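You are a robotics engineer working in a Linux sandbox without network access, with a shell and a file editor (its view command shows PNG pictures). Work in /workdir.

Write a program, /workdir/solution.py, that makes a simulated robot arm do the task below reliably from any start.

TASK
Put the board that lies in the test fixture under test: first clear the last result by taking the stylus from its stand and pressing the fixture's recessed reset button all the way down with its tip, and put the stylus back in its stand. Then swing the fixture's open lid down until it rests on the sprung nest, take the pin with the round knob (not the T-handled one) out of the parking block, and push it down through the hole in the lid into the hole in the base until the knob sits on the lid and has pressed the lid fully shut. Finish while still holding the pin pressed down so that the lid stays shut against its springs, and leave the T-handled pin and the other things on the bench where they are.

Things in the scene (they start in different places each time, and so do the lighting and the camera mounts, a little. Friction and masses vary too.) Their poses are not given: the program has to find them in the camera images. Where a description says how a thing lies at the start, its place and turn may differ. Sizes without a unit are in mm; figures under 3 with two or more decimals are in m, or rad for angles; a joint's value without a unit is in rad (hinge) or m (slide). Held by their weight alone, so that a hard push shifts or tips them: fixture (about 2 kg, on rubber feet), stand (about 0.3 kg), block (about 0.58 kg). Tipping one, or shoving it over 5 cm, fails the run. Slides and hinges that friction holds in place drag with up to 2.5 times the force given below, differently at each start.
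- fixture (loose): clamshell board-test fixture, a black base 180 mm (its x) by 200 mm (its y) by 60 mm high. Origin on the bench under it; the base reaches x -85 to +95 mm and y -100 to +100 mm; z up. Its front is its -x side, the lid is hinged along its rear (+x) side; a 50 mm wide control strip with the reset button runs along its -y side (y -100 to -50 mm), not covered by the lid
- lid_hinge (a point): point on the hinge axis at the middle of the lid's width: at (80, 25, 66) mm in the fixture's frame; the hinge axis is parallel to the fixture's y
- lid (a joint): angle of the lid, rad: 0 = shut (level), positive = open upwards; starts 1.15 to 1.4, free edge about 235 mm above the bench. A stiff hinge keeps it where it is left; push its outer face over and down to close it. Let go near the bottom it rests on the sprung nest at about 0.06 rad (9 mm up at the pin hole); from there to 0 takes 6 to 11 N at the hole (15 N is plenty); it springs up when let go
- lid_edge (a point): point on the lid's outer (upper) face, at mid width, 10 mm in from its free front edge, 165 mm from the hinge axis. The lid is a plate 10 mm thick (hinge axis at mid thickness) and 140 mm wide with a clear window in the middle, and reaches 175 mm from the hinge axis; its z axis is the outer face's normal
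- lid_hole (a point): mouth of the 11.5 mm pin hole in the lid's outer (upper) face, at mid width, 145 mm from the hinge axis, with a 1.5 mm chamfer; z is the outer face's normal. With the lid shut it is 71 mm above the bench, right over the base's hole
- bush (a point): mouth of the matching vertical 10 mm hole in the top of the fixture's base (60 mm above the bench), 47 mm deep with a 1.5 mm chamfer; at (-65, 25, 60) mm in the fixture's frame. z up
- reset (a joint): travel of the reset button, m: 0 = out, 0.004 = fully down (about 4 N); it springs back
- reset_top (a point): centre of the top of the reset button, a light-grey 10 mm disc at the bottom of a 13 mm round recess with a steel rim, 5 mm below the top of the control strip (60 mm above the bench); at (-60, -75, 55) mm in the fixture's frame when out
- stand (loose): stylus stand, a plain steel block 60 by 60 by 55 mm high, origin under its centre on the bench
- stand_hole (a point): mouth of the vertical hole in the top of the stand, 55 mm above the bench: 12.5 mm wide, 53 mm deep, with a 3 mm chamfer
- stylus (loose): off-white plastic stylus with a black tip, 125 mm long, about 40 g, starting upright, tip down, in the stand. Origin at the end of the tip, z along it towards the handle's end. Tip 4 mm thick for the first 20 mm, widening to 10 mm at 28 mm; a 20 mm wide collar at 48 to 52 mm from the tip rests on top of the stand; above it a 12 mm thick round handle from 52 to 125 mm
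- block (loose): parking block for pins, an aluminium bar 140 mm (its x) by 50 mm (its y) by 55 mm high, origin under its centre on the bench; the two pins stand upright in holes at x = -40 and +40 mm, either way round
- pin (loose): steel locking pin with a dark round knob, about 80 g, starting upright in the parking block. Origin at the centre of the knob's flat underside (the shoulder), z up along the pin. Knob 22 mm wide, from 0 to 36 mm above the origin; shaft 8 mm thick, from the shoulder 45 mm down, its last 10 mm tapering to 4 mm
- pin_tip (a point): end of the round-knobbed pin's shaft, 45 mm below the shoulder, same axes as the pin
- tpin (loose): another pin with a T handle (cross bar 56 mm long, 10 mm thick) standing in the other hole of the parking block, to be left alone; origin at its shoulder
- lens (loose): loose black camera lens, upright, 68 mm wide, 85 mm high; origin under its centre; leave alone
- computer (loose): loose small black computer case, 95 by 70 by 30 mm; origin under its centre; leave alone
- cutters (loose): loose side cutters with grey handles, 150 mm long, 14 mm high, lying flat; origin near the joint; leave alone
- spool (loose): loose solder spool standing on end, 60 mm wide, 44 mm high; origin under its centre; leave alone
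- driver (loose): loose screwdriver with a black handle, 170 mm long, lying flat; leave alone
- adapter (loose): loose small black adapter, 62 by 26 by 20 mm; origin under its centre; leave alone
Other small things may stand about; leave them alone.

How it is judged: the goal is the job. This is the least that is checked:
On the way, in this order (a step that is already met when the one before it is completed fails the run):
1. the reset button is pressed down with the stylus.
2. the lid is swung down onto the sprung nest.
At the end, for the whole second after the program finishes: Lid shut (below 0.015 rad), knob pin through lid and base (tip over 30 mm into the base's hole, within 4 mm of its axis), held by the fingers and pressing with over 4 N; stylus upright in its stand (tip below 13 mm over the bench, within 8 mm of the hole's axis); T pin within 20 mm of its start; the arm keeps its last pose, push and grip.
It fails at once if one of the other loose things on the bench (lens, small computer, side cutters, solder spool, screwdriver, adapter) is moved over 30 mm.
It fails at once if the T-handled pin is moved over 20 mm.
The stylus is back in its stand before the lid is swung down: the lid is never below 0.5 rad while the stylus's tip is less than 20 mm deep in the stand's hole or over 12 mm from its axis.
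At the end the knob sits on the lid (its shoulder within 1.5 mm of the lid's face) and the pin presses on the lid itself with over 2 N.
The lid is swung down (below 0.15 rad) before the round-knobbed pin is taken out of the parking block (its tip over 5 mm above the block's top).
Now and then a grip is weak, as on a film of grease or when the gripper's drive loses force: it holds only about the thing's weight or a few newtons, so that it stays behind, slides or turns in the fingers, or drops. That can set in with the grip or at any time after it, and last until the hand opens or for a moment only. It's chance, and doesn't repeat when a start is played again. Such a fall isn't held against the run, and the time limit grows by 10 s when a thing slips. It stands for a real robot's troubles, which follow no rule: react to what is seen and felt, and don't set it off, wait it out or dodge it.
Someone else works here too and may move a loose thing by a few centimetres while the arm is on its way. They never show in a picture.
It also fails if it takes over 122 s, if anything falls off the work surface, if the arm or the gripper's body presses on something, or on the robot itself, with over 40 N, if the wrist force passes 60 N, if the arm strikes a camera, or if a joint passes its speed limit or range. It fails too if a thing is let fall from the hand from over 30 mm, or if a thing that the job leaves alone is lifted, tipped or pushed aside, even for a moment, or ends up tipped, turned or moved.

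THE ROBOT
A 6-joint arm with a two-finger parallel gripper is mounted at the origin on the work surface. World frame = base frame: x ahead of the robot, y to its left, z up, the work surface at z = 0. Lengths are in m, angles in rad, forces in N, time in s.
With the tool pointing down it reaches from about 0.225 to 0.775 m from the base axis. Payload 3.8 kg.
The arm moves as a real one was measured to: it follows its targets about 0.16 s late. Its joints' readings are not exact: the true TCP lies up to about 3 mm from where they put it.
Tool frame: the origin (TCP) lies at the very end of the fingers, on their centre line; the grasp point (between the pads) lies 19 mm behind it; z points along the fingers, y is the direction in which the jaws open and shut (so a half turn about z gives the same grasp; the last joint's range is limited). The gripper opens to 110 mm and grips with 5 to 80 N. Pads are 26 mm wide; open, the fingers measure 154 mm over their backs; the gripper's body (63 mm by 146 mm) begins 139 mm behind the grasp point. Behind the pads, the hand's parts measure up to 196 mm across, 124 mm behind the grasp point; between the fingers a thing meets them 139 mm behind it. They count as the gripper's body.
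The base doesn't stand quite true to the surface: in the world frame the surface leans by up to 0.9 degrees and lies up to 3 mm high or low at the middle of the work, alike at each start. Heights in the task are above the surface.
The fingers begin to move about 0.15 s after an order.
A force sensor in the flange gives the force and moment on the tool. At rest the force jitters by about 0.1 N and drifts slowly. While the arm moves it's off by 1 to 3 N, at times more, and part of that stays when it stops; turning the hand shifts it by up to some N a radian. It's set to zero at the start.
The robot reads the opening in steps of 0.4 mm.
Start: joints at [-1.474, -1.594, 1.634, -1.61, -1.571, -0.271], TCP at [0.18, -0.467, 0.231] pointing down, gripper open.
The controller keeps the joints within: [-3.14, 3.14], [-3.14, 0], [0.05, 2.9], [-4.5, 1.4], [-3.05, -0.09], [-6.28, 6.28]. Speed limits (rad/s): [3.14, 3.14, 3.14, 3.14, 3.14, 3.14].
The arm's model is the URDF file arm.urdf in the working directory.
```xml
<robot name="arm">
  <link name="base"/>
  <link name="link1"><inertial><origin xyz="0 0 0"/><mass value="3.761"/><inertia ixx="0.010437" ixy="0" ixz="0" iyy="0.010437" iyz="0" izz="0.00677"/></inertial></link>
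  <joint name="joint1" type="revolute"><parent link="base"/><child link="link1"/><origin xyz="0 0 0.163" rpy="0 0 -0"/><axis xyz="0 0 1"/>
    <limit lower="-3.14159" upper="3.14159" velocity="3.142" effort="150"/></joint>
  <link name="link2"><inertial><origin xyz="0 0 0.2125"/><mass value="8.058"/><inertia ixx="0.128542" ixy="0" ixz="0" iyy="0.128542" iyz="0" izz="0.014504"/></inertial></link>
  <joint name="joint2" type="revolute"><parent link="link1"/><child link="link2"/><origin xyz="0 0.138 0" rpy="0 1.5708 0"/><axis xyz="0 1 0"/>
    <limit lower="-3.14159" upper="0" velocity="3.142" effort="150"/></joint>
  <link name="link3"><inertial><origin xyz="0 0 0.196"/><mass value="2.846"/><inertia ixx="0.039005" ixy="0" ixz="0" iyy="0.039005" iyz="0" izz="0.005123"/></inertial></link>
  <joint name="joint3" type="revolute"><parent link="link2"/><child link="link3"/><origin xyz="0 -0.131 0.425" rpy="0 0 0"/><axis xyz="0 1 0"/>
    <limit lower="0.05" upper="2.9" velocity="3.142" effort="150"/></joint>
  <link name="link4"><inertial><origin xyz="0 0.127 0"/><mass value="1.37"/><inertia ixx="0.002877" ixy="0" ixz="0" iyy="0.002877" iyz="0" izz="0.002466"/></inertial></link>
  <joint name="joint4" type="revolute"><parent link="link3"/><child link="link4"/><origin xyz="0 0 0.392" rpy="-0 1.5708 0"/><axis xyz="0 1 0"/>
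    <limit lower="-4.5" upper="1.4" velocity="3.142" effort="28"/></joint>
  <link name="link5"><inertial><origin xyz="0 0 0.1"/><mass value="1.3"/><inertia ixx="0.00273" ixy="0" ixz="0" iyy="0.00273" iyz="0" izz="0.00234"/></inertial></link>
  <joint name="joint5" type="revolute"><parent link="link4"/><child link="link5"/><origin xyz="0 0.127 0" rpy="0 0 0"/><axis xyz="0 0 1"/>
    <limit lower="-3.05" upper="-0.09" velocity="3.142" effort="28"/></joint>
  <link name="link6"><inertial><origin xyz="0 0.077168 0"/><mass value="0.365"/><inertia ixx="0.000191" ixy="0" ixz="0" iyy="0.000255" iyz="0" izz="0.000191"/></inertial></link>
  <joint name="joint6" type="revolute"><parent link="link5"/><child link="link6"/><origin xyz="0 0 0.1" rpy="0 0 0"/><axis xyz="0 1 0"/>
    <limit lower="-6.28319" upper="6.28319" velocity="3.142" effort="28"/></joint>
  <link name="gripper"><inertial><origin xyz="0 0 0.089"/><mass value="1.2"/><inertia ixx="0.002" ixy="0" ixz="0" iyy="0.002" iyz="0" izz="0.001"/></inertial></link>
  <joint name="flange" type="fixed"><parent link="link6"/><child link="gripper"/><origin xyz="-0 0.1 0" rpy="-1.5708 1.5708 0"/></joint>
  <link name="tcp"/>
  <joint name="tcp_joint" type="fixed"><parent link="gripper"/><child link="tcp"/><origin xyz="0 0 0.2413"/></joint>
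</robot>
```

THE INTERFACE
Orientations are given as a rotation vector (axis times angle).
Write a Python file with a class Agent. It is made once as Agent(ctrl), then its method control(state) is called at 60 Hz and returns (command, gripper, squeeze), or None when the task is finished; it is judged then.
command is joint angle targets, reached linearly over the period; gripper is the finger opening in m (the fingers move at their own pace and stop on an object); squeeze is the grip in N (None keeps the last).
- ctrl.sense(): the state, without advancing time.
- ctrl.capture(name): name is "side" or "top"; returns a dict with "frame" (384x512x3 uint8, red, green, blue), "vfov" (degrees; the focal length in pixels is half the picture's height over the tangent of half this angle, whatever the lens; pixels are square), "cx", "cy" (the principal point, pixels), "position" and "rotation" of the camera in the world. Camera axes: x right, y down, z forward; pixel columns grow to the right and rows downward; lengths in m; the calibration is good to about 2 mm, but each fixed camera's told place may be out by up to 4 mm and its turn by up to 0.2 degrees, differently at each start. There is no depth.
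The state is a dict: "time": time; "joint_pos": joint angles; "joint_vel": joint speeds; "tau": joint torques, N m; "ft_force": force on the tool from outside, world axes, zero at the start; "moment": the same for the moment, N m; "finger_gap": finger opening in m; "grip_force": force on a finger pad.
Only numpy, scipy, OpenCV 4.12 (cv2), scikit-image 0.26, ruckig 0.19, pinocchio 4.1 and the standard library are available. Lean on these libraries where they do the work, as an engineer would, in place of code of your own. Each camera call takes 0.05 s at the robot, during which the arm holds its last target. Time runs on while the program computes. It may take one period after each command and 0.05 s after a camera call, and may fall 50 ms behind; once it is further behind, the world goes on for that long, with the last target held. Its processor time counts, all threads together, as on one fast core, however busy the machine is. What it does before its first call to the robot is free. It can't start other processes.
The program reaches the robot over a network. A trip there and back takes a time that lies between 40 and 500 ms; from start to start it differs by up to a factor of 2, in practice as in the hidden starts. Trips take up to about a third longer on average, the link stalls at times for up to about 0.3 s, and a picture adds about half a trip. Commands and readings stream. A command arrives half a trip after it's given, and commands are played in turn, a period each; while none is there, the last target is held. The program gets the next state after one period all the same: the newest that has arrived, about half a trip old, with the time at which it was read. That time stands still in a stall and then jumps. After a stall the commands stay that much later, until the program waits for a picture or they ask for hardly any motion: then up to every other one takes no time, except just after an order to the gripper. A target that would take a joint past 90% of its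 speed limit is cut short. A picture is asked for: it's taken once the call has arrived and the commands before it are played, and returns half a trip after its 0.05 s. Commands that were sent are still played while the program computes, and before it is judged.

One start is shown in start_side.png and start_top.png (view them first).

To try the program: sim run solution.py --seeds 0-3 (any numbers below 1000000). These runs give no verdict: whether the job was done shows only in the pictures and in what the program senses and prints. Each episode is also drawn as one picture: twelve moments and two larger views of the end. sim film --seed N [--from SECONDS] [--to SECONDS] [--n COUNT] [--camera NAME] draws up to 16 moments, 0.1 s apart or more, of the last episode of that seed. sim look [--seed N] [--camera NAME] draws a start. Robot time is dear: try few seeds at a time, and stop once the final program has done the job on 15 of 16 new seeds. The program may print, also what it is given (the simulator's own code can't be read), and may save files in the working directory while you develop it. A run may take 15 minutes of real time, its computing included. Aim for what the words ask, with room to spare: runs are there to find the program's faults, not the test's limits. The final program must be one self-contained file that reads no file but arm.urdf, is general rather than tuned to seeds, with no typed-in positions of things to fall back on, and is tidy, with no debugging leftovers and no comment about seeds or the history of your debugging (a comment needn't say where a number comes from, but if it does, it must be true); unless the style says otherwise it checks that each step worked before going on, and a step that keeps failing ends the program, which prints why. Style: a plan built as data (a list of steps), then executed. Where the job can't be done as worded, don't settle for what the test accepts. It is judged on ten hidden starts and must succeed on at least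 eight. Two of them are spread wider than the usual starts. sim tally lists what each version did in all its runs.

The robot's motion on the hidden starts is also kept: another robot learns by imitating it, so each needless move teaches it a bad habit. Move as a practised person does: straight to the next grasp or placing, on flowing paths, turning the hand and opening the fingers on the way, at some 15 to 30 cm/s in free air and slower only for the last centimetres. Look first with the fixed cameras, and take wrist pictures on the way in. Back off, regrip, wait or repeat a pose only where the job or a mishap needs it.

View /workdir/start_side.png

View /workdir/start_top.png

```bash
cd /workdir; ls -la; sim --help; sim run --help; sim look --help; sim film --help; nproc; free -g; python3 -V
```

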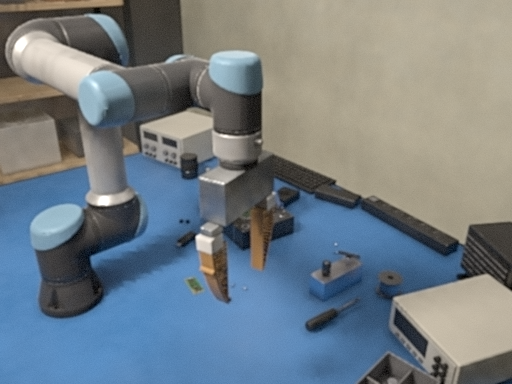

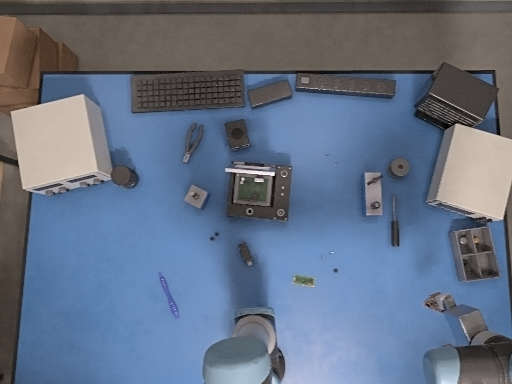

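```text
total 544
drwxr-xr-x  3 agent agent   4096 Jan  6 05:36 .
drwxr-xr-x 23 root  root    4096 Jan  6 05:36 ..
-rw-r--r--  1 agent agent   2853 Jan  1  1970 arm.urdf
drwxr-xr-x  2 agent agent   4096 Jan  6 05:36 pics
-rw-r--r--  1 agent agent 279973 Jan  1  1970 start_side.png
-rw-r--r--  1 agent agent 254280 Jan  1  1970 start_top.png
usage: sim [-h] {run,look,film,tally} ...

positional arguments:
  {run,look,film,tally}

options:
  -h, --help            show this help message and exit
usage: sim run [-h] [--seeds SEEDS] [--film] program

positional arguments:
  program

options:
  -h, --help     show this help message and exit
  --seeds SEEDS
  --film
usage: sim look [-h] [--seed SEED] [--camera CAMERA]

options:
  -h, --help       show this help message and exit
  --seed SEED
  --camera CAMERA
usage: sim film [-h] [--seed SEED] [--from START] [--to STOP] [--n N]
                [--camera CAMERA]

options:
  -h, --help       show this help message and exit
  --seed SEED
  --from START
  --to STOP
  --n N
  --camera CAMERA
4
               total        used        free      shared  buff/cache   available
Mem:               7           0           6           0           0           7
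Swap:              0           0           0
Python 3.13.15
```

```bash
cd /workdir; for s in 1 2; do sim look --seed $s; done; sim look --seed 3 --camera top;  sim look --seed 3 --camera foo; ls -la pics; sim tally; python3 -c "import matplotlib; print(1)"; pip list 2>/dev/null
```

```bash
cd /workdir; mkdir -p dev; python3 -c "
import cv2
a=cv2.imread('start_top.png')[130:250,170:410]
cv2.imwrite('dev/z.png',cv2.resize(a,None,fx=6,fy=6,interpolation=cv2.INTER_CUBIC))"
```

View /workdir/dev/z.png

```text
picture: /workdir/pics/look_1.png
picture: /workdir/pics/look_2.png
picture: /workdir/pics/look_3.png
total 840
drwxr-xr-x 2 agent agent   4096 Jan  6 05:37 .
drwxr-xr-x 3 agent agent   4096 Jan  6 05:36 ..
-rw-r--r-- 1 agent agent 299797 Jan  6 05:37 look_1.png
-rw-r--r-- 1 agent agent 288873 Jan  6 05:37 look_2.png
-rw-r--r-- 1 agent agent 256449 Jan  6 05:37 look_3.png
no runs yet
refused: cameras: side, top
Traceback (most recent call last):
  File "<string>", line 1, in <module>
    import matplotlib; print(1)
    ^^^^^^^^^^^^^^^^^
ModuleNotFoundError: No module named 'matplotlib'
```

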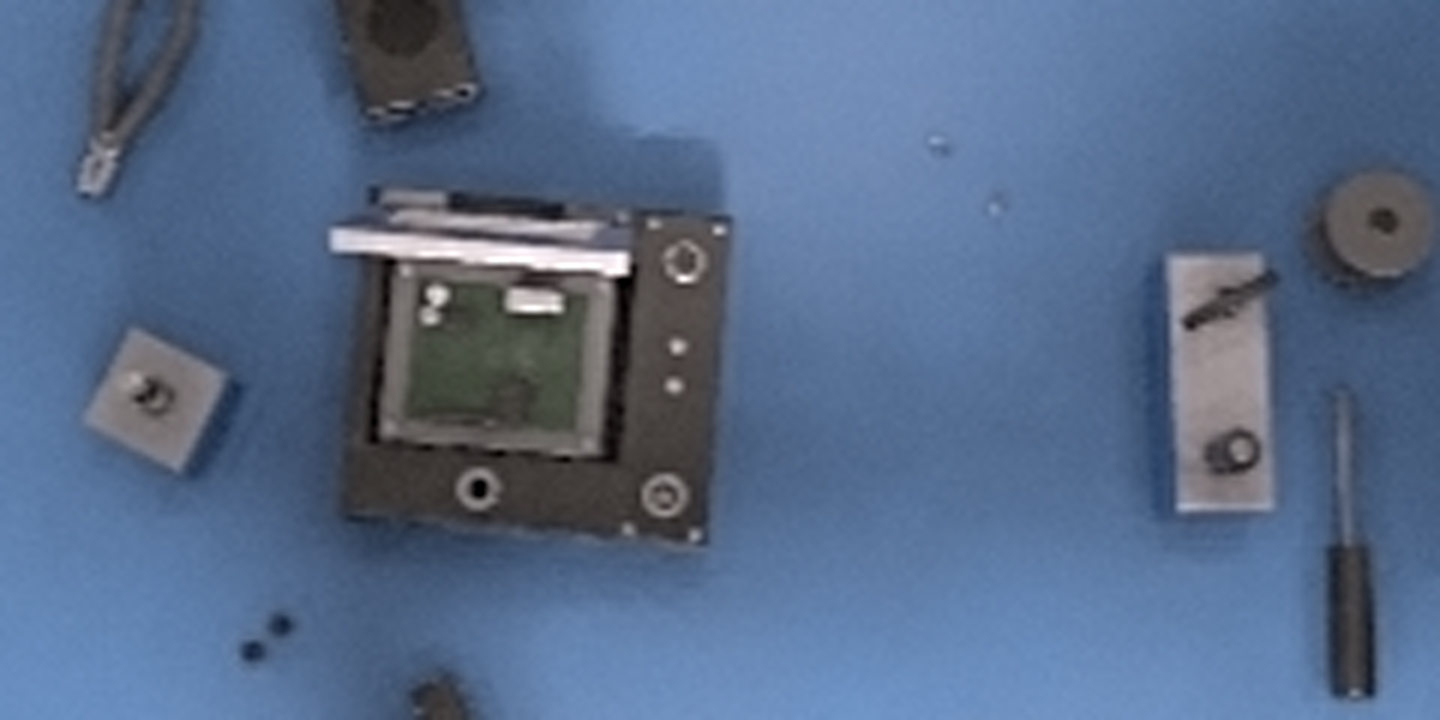

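```bash
cd /workdir; mkdir -p dev/look; time (for s in $(seq 0 23); do for c in top side; do sim look --seed $s --camera $c >/dev/null; cp pics/look_$s.png dev/look/${c}_$s.png; done; done); python3 -c "
import cv2,numpy as np
for c in ['top','side']:
  ims=[cv2.imread(f'dev/look/{c}_{s}.png') for s in range(12)]
  print(ims[0].shape)
  cv2.imwrite(f'dev/m_{c}.png',np.vstack([np.hstack(ims[i*4:i*4+4]) for i in range(3)]))"; sim tally
```

View /workdir/dev/m_top.png

View /workdir/dev/m_side.png

```text
no runs yet
cp: cannot stat 'pics/look_0.png': No such file or directory
cp: cannot stat 'pics/look_0.png': No such file or directory
cp: cannot stat 'pics/look_4.png': No such file or directory
cp: cannot stat 'pics/look_4.png': No such file or directory

real	1m7.188s
user	0m1.383s
sys	0m0.322s
[ WARN:0@0.009] global loadsave.cpp:275 findDecoder imread_('dev/look/top_0.png'): can't open/read file: check file path/integrity
[ WARN:0@0.026] global loadsave.cpp:275 findDecoder imread_('dev/look/top_4.png'): can't open/read file: check file path/integrity
Traceback (most recent call last):
  File "<string>", line 5, in <module>
    print(ims[0].shape)
          ^^^^^^^^^^^^
AttributeError: 'NoneType' object has no attribute 'shape'
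```

```text
The path /workdir/dev/m_top.png does not exist. Please provide a valid path.
```

```text
The path /workdir/dev/m_side.png does not exist. Please provide a valid path.
```

```bash
cd /workdir; ls pics dev/look; sim look --seed 0 --camera top
```

```text
dev/look:
side_1.png
side_10.png
side_11.png
side_12.png
side_13.png
side_14.png
side_15.png
side_16.png
side_17.png
side_18.png
side_19.png
side_2.png
side_20.png
side_21.png
side_22.png
side_23.png
side_3.png
side_5.png
side_6.png
side_7.png
side_8.png
side_9.png
top_1.png
top_10.png
top_11.png
top_12.png
top_13.png
top_14.png
top_15.png
top_16.png
top_17.png
top_18.png
top_19.png
top_2.png
top_20.png
top_21.png
top_22.png
top_23.png
top_3.png
top_5.png
top_6.png
top_7.png
top_8.png
top_9.png

pics:
look_1.png
look_10.png
look_11.png
look_12.png
look_13.png
look_14.png
look_15.png
look_16.png
look_17.png
look_18.png
look_19.png
look_2.png
look_20.png
look_21.png
look_22.png
look_23.png
look_24.png
look_25.png
look_26.png
look_27.png
look_28.png
look_29.png
look_3.png
look_30.png
look_31.png
look_32.png
look_33.png
look_34.png
look_35.png
look_36.png
look_37.png
look_38.png
look_39.png
look_40.png
look_41.png
look_42.png
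look_43.png
look_44.png
look_45.png
look_46.png
look_47.png
look_48.png
look_49.png
look_5.png
look_50.png
look_51.png
look_52.png
look_6.png
look_7.png
look_8.png
look_9.png
picture: /workdir/pics/look_53.png
```

```bash
cd /workdir; rm dev/look/*; for s in $(seq 0 23); do cp pics/look_$((5+2*s)).png dev/look/top_$s.png; cp pics/look_$((6+2*s)).png dev/look/side_$s.png; done; python3 -c "
import cv2,numpy as np
for c in ['top','side']:
  ims=[cv2.imread(f'dev/look/{c}_{s}.png') for s in range(12)]
  print(ims[0].shape)
  cv2.imwrite(f'dev/m_{c}.png',np.vstack([np.hstack(ims[i*4:i*4+4]) for i in range(3)]))"
```

View /workdir/dev/m_top.png

View /workdir/dev/m_side.png

```text
(384, 512, 3)
(384, 512, 3)
```

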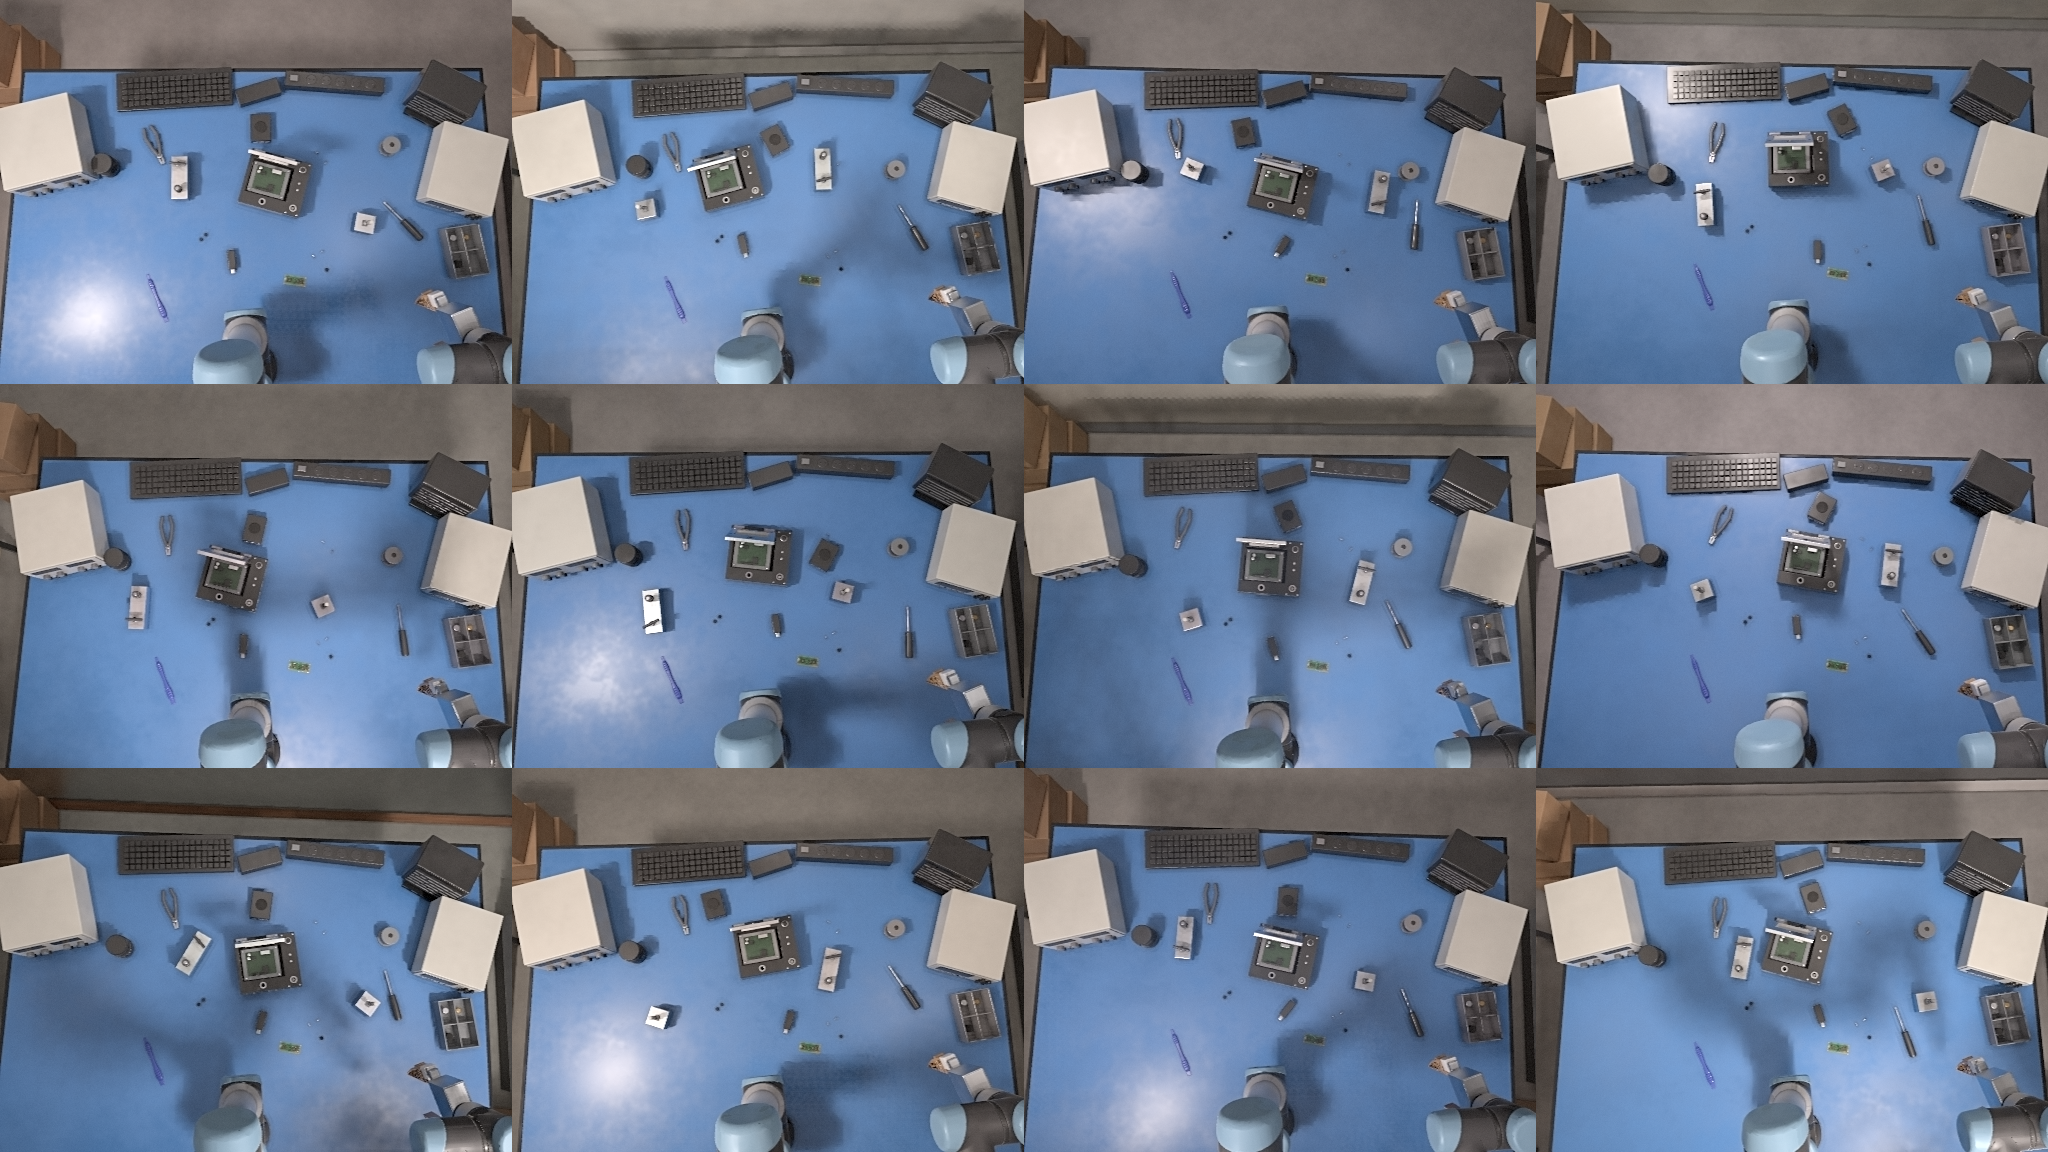

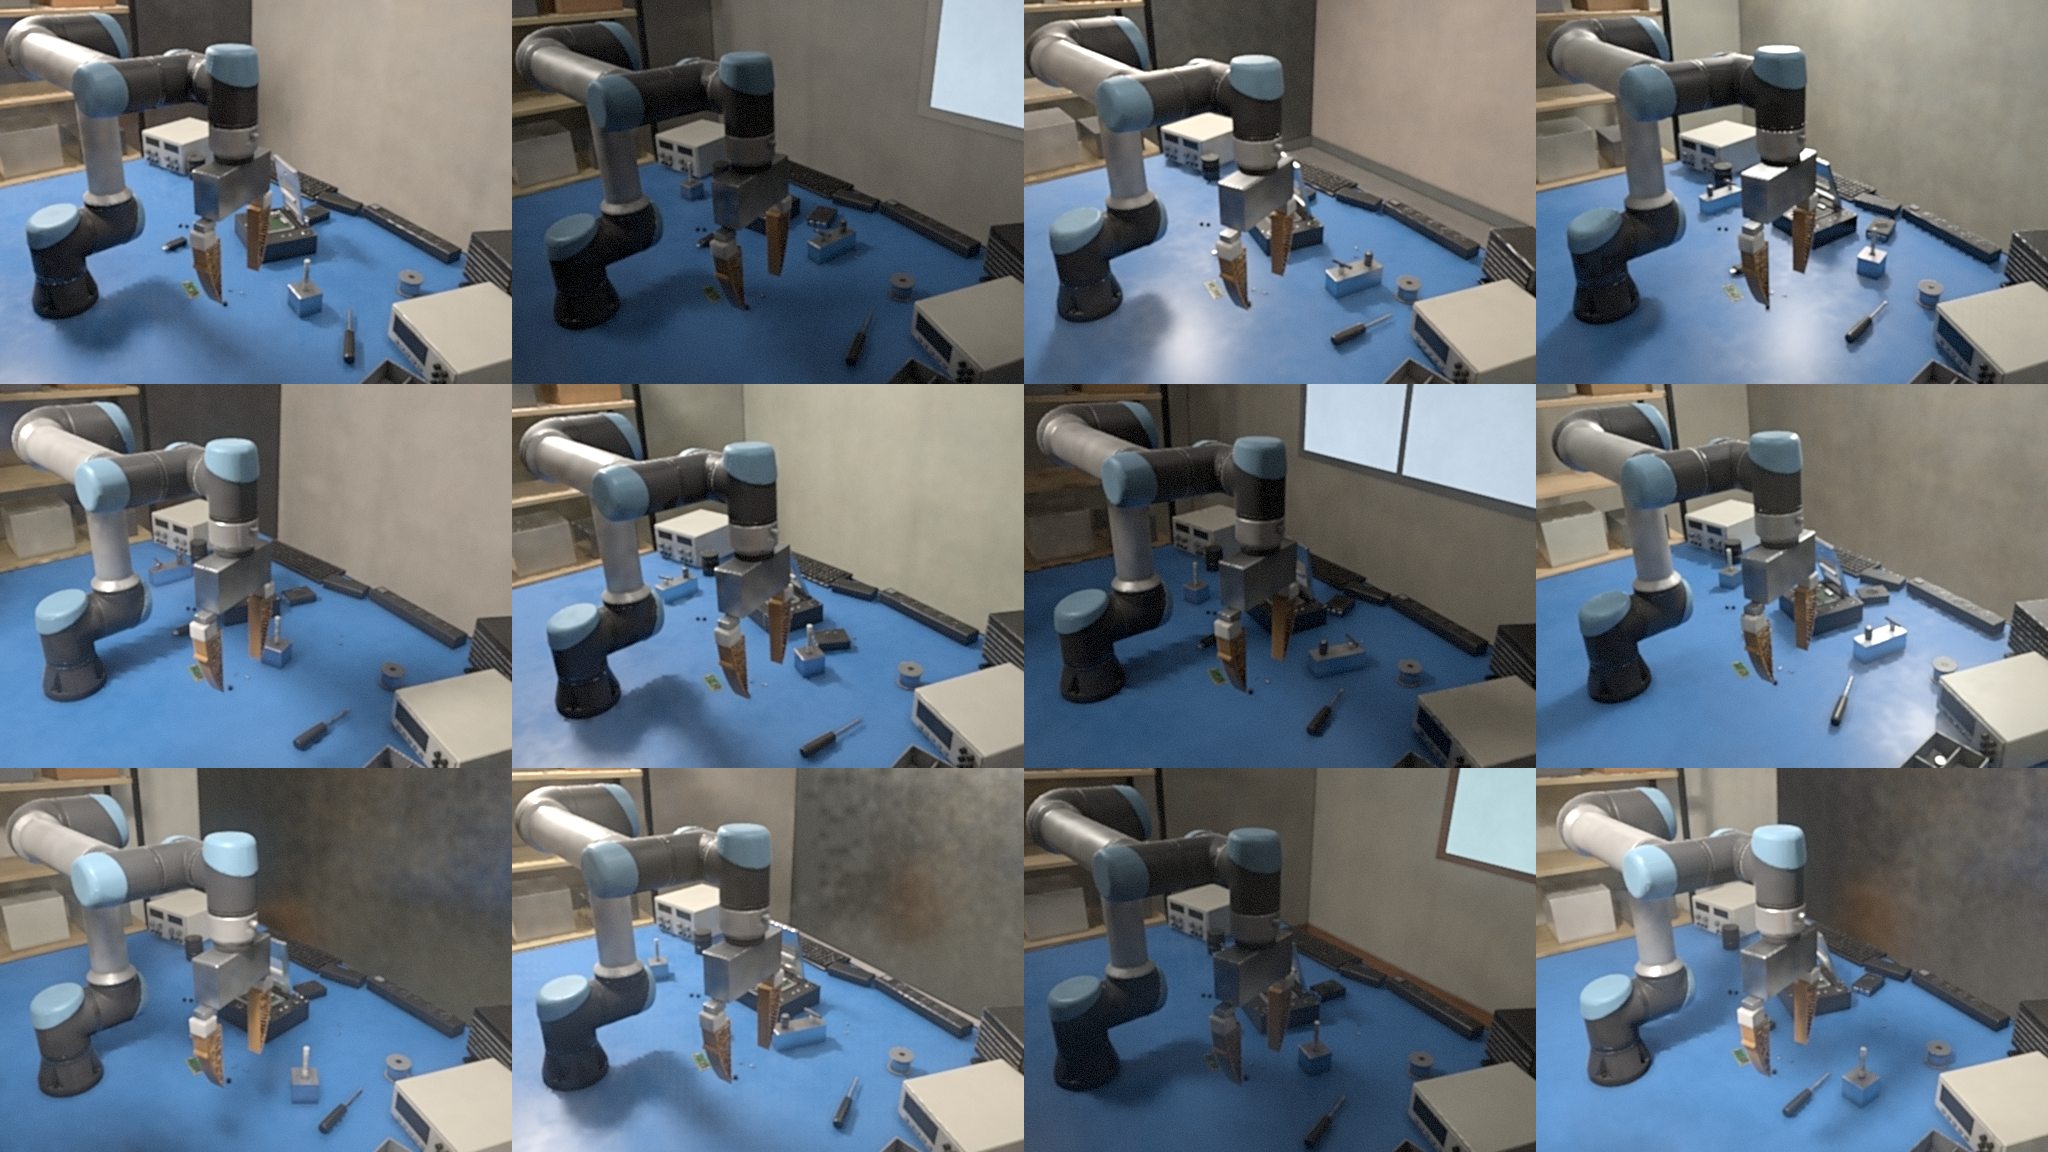

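```bash
cd /workdir; mkdir -p dev/data; cat > dev/probe.py <<'E'
import numpy as np, pickle, os, time
class Agent:
    def __init__(s, ctrl): s.c=ctrl
    def control(s, st):
        t0=st['time']
        d={'top':[s.c.capture('top') for _ in range(3)],'side':[s.c.capture('side')],'st':st}
        t1=s.c.sense()['time']
        k='%.5f'%d['top'][0]['position'][0]
        pickle.dump(d,open(f'/workdir/dev/data/p_{k}.pkl','wb'))
        print('KEY',k,'dt',(t1-t0)/4)
        for c in ['top','side']: print({k:np.round(v,4).tolist() for k,v in d[c][0].items() if k!='frame'})
        return None
E
time sim run dev/probe.py --seeds 0-3; ls dev/data
```

```text
seed 0: ran (3.31 s)
  peaks (forces smoothed over 0.04 s; joint_speed as a share of its limit): {'wrist_N': 0.03, 'joint_speed': 0.0}
  printed:
    KEY 0.38510 dt 0.466675
    {'vfov': 53.0957, 'cx': 259.8443, 'cy': 188.4845, 'position': [0.3851, -0.0374, 1.2818], 'rotation': [-2.1341, 2.1485, -0.1425]}
    {'vfov': 42.7486, 'cx': 256.8701, 'cy': 191.2801, 'position': [-0.2142, -1.0622, 0.7155], 'rotation': [-1.9066, 0.6245, -0.4134]}
seed 1: ran (2.94 s)
  peaks (forces smoothed over 0.04 s; joint_speed as a share of its limit): {'wrist_N': 0.03, 'joint_speed': 0.0}
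  printed:
    KEY 0.37002 dt 0.38125
    {'vfov': 53.0957, 'cx': 259.8443, 'cy': 188.4845, 'position': [0.37, -0.0279, 1.3046], 'rotation': [-2.1122, 2.1577, -0.1477]}
    {'vfov': 42.7486, 'cx': 256.8701, 'cy': 191.2801, 'position': [-0.2147, -1.0479, 0.7299], 'rotation': [-1.9027, 0.6615, -0.386]}
seed 2: ran (2.95 s)
  peaks (forces smoothed over 0.04 s; joint_speed as a share of its limit): {'wrist_N': 0.03, 'joint_speed': 0.0}
  printed:
    KEY 0.37969 dt 0.38125
    {'vfov': 53.0957, 'cx': 259.8443, 'cy': 188.4845, 'position': [0.3797, -0.01, 1.3079], 'rotation': [-2.1674, 2.1335, -0.1725]}
    {'vfov': 42.7486, 'cx': 256.8701, 'cy': 191.2801, 'position': [-0.219, -1.0455, 0.7513], 'rotation': [-1.9256, 0.6485, -0.4183]}
seed 3: ran (2.74 s)
  peaks (forces smoothed over 0.04 s; joint_speed as a share of its limit): {'wrist_N': 0.03, 'joint_speed': 0.0}
  printed:
    KEY 0.39295 dt 0.335425
    {'vfov': 53.0957, 'cx': 259.8443, 'cy': 188.4845, 'position': [0.3929, -0.027, 1.309], 'rotation': [-2.1726, 2.1255, -0.1018]}
    {'vfov': 42.7486, 'cx': 256.8701, 'cy': 191.2801, 'position': [-0.2346, -1.0403, 0.7155], 'rotation': [-1.9014, 0.6376, -0.4243]}
4 run
p_0.37002.pkl
p_0.37969.pkl
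p_0.38510.pkl
p_0.39295.pkl

real	0m6.267s
user	0m0.032s
sys	0m0.005s
```

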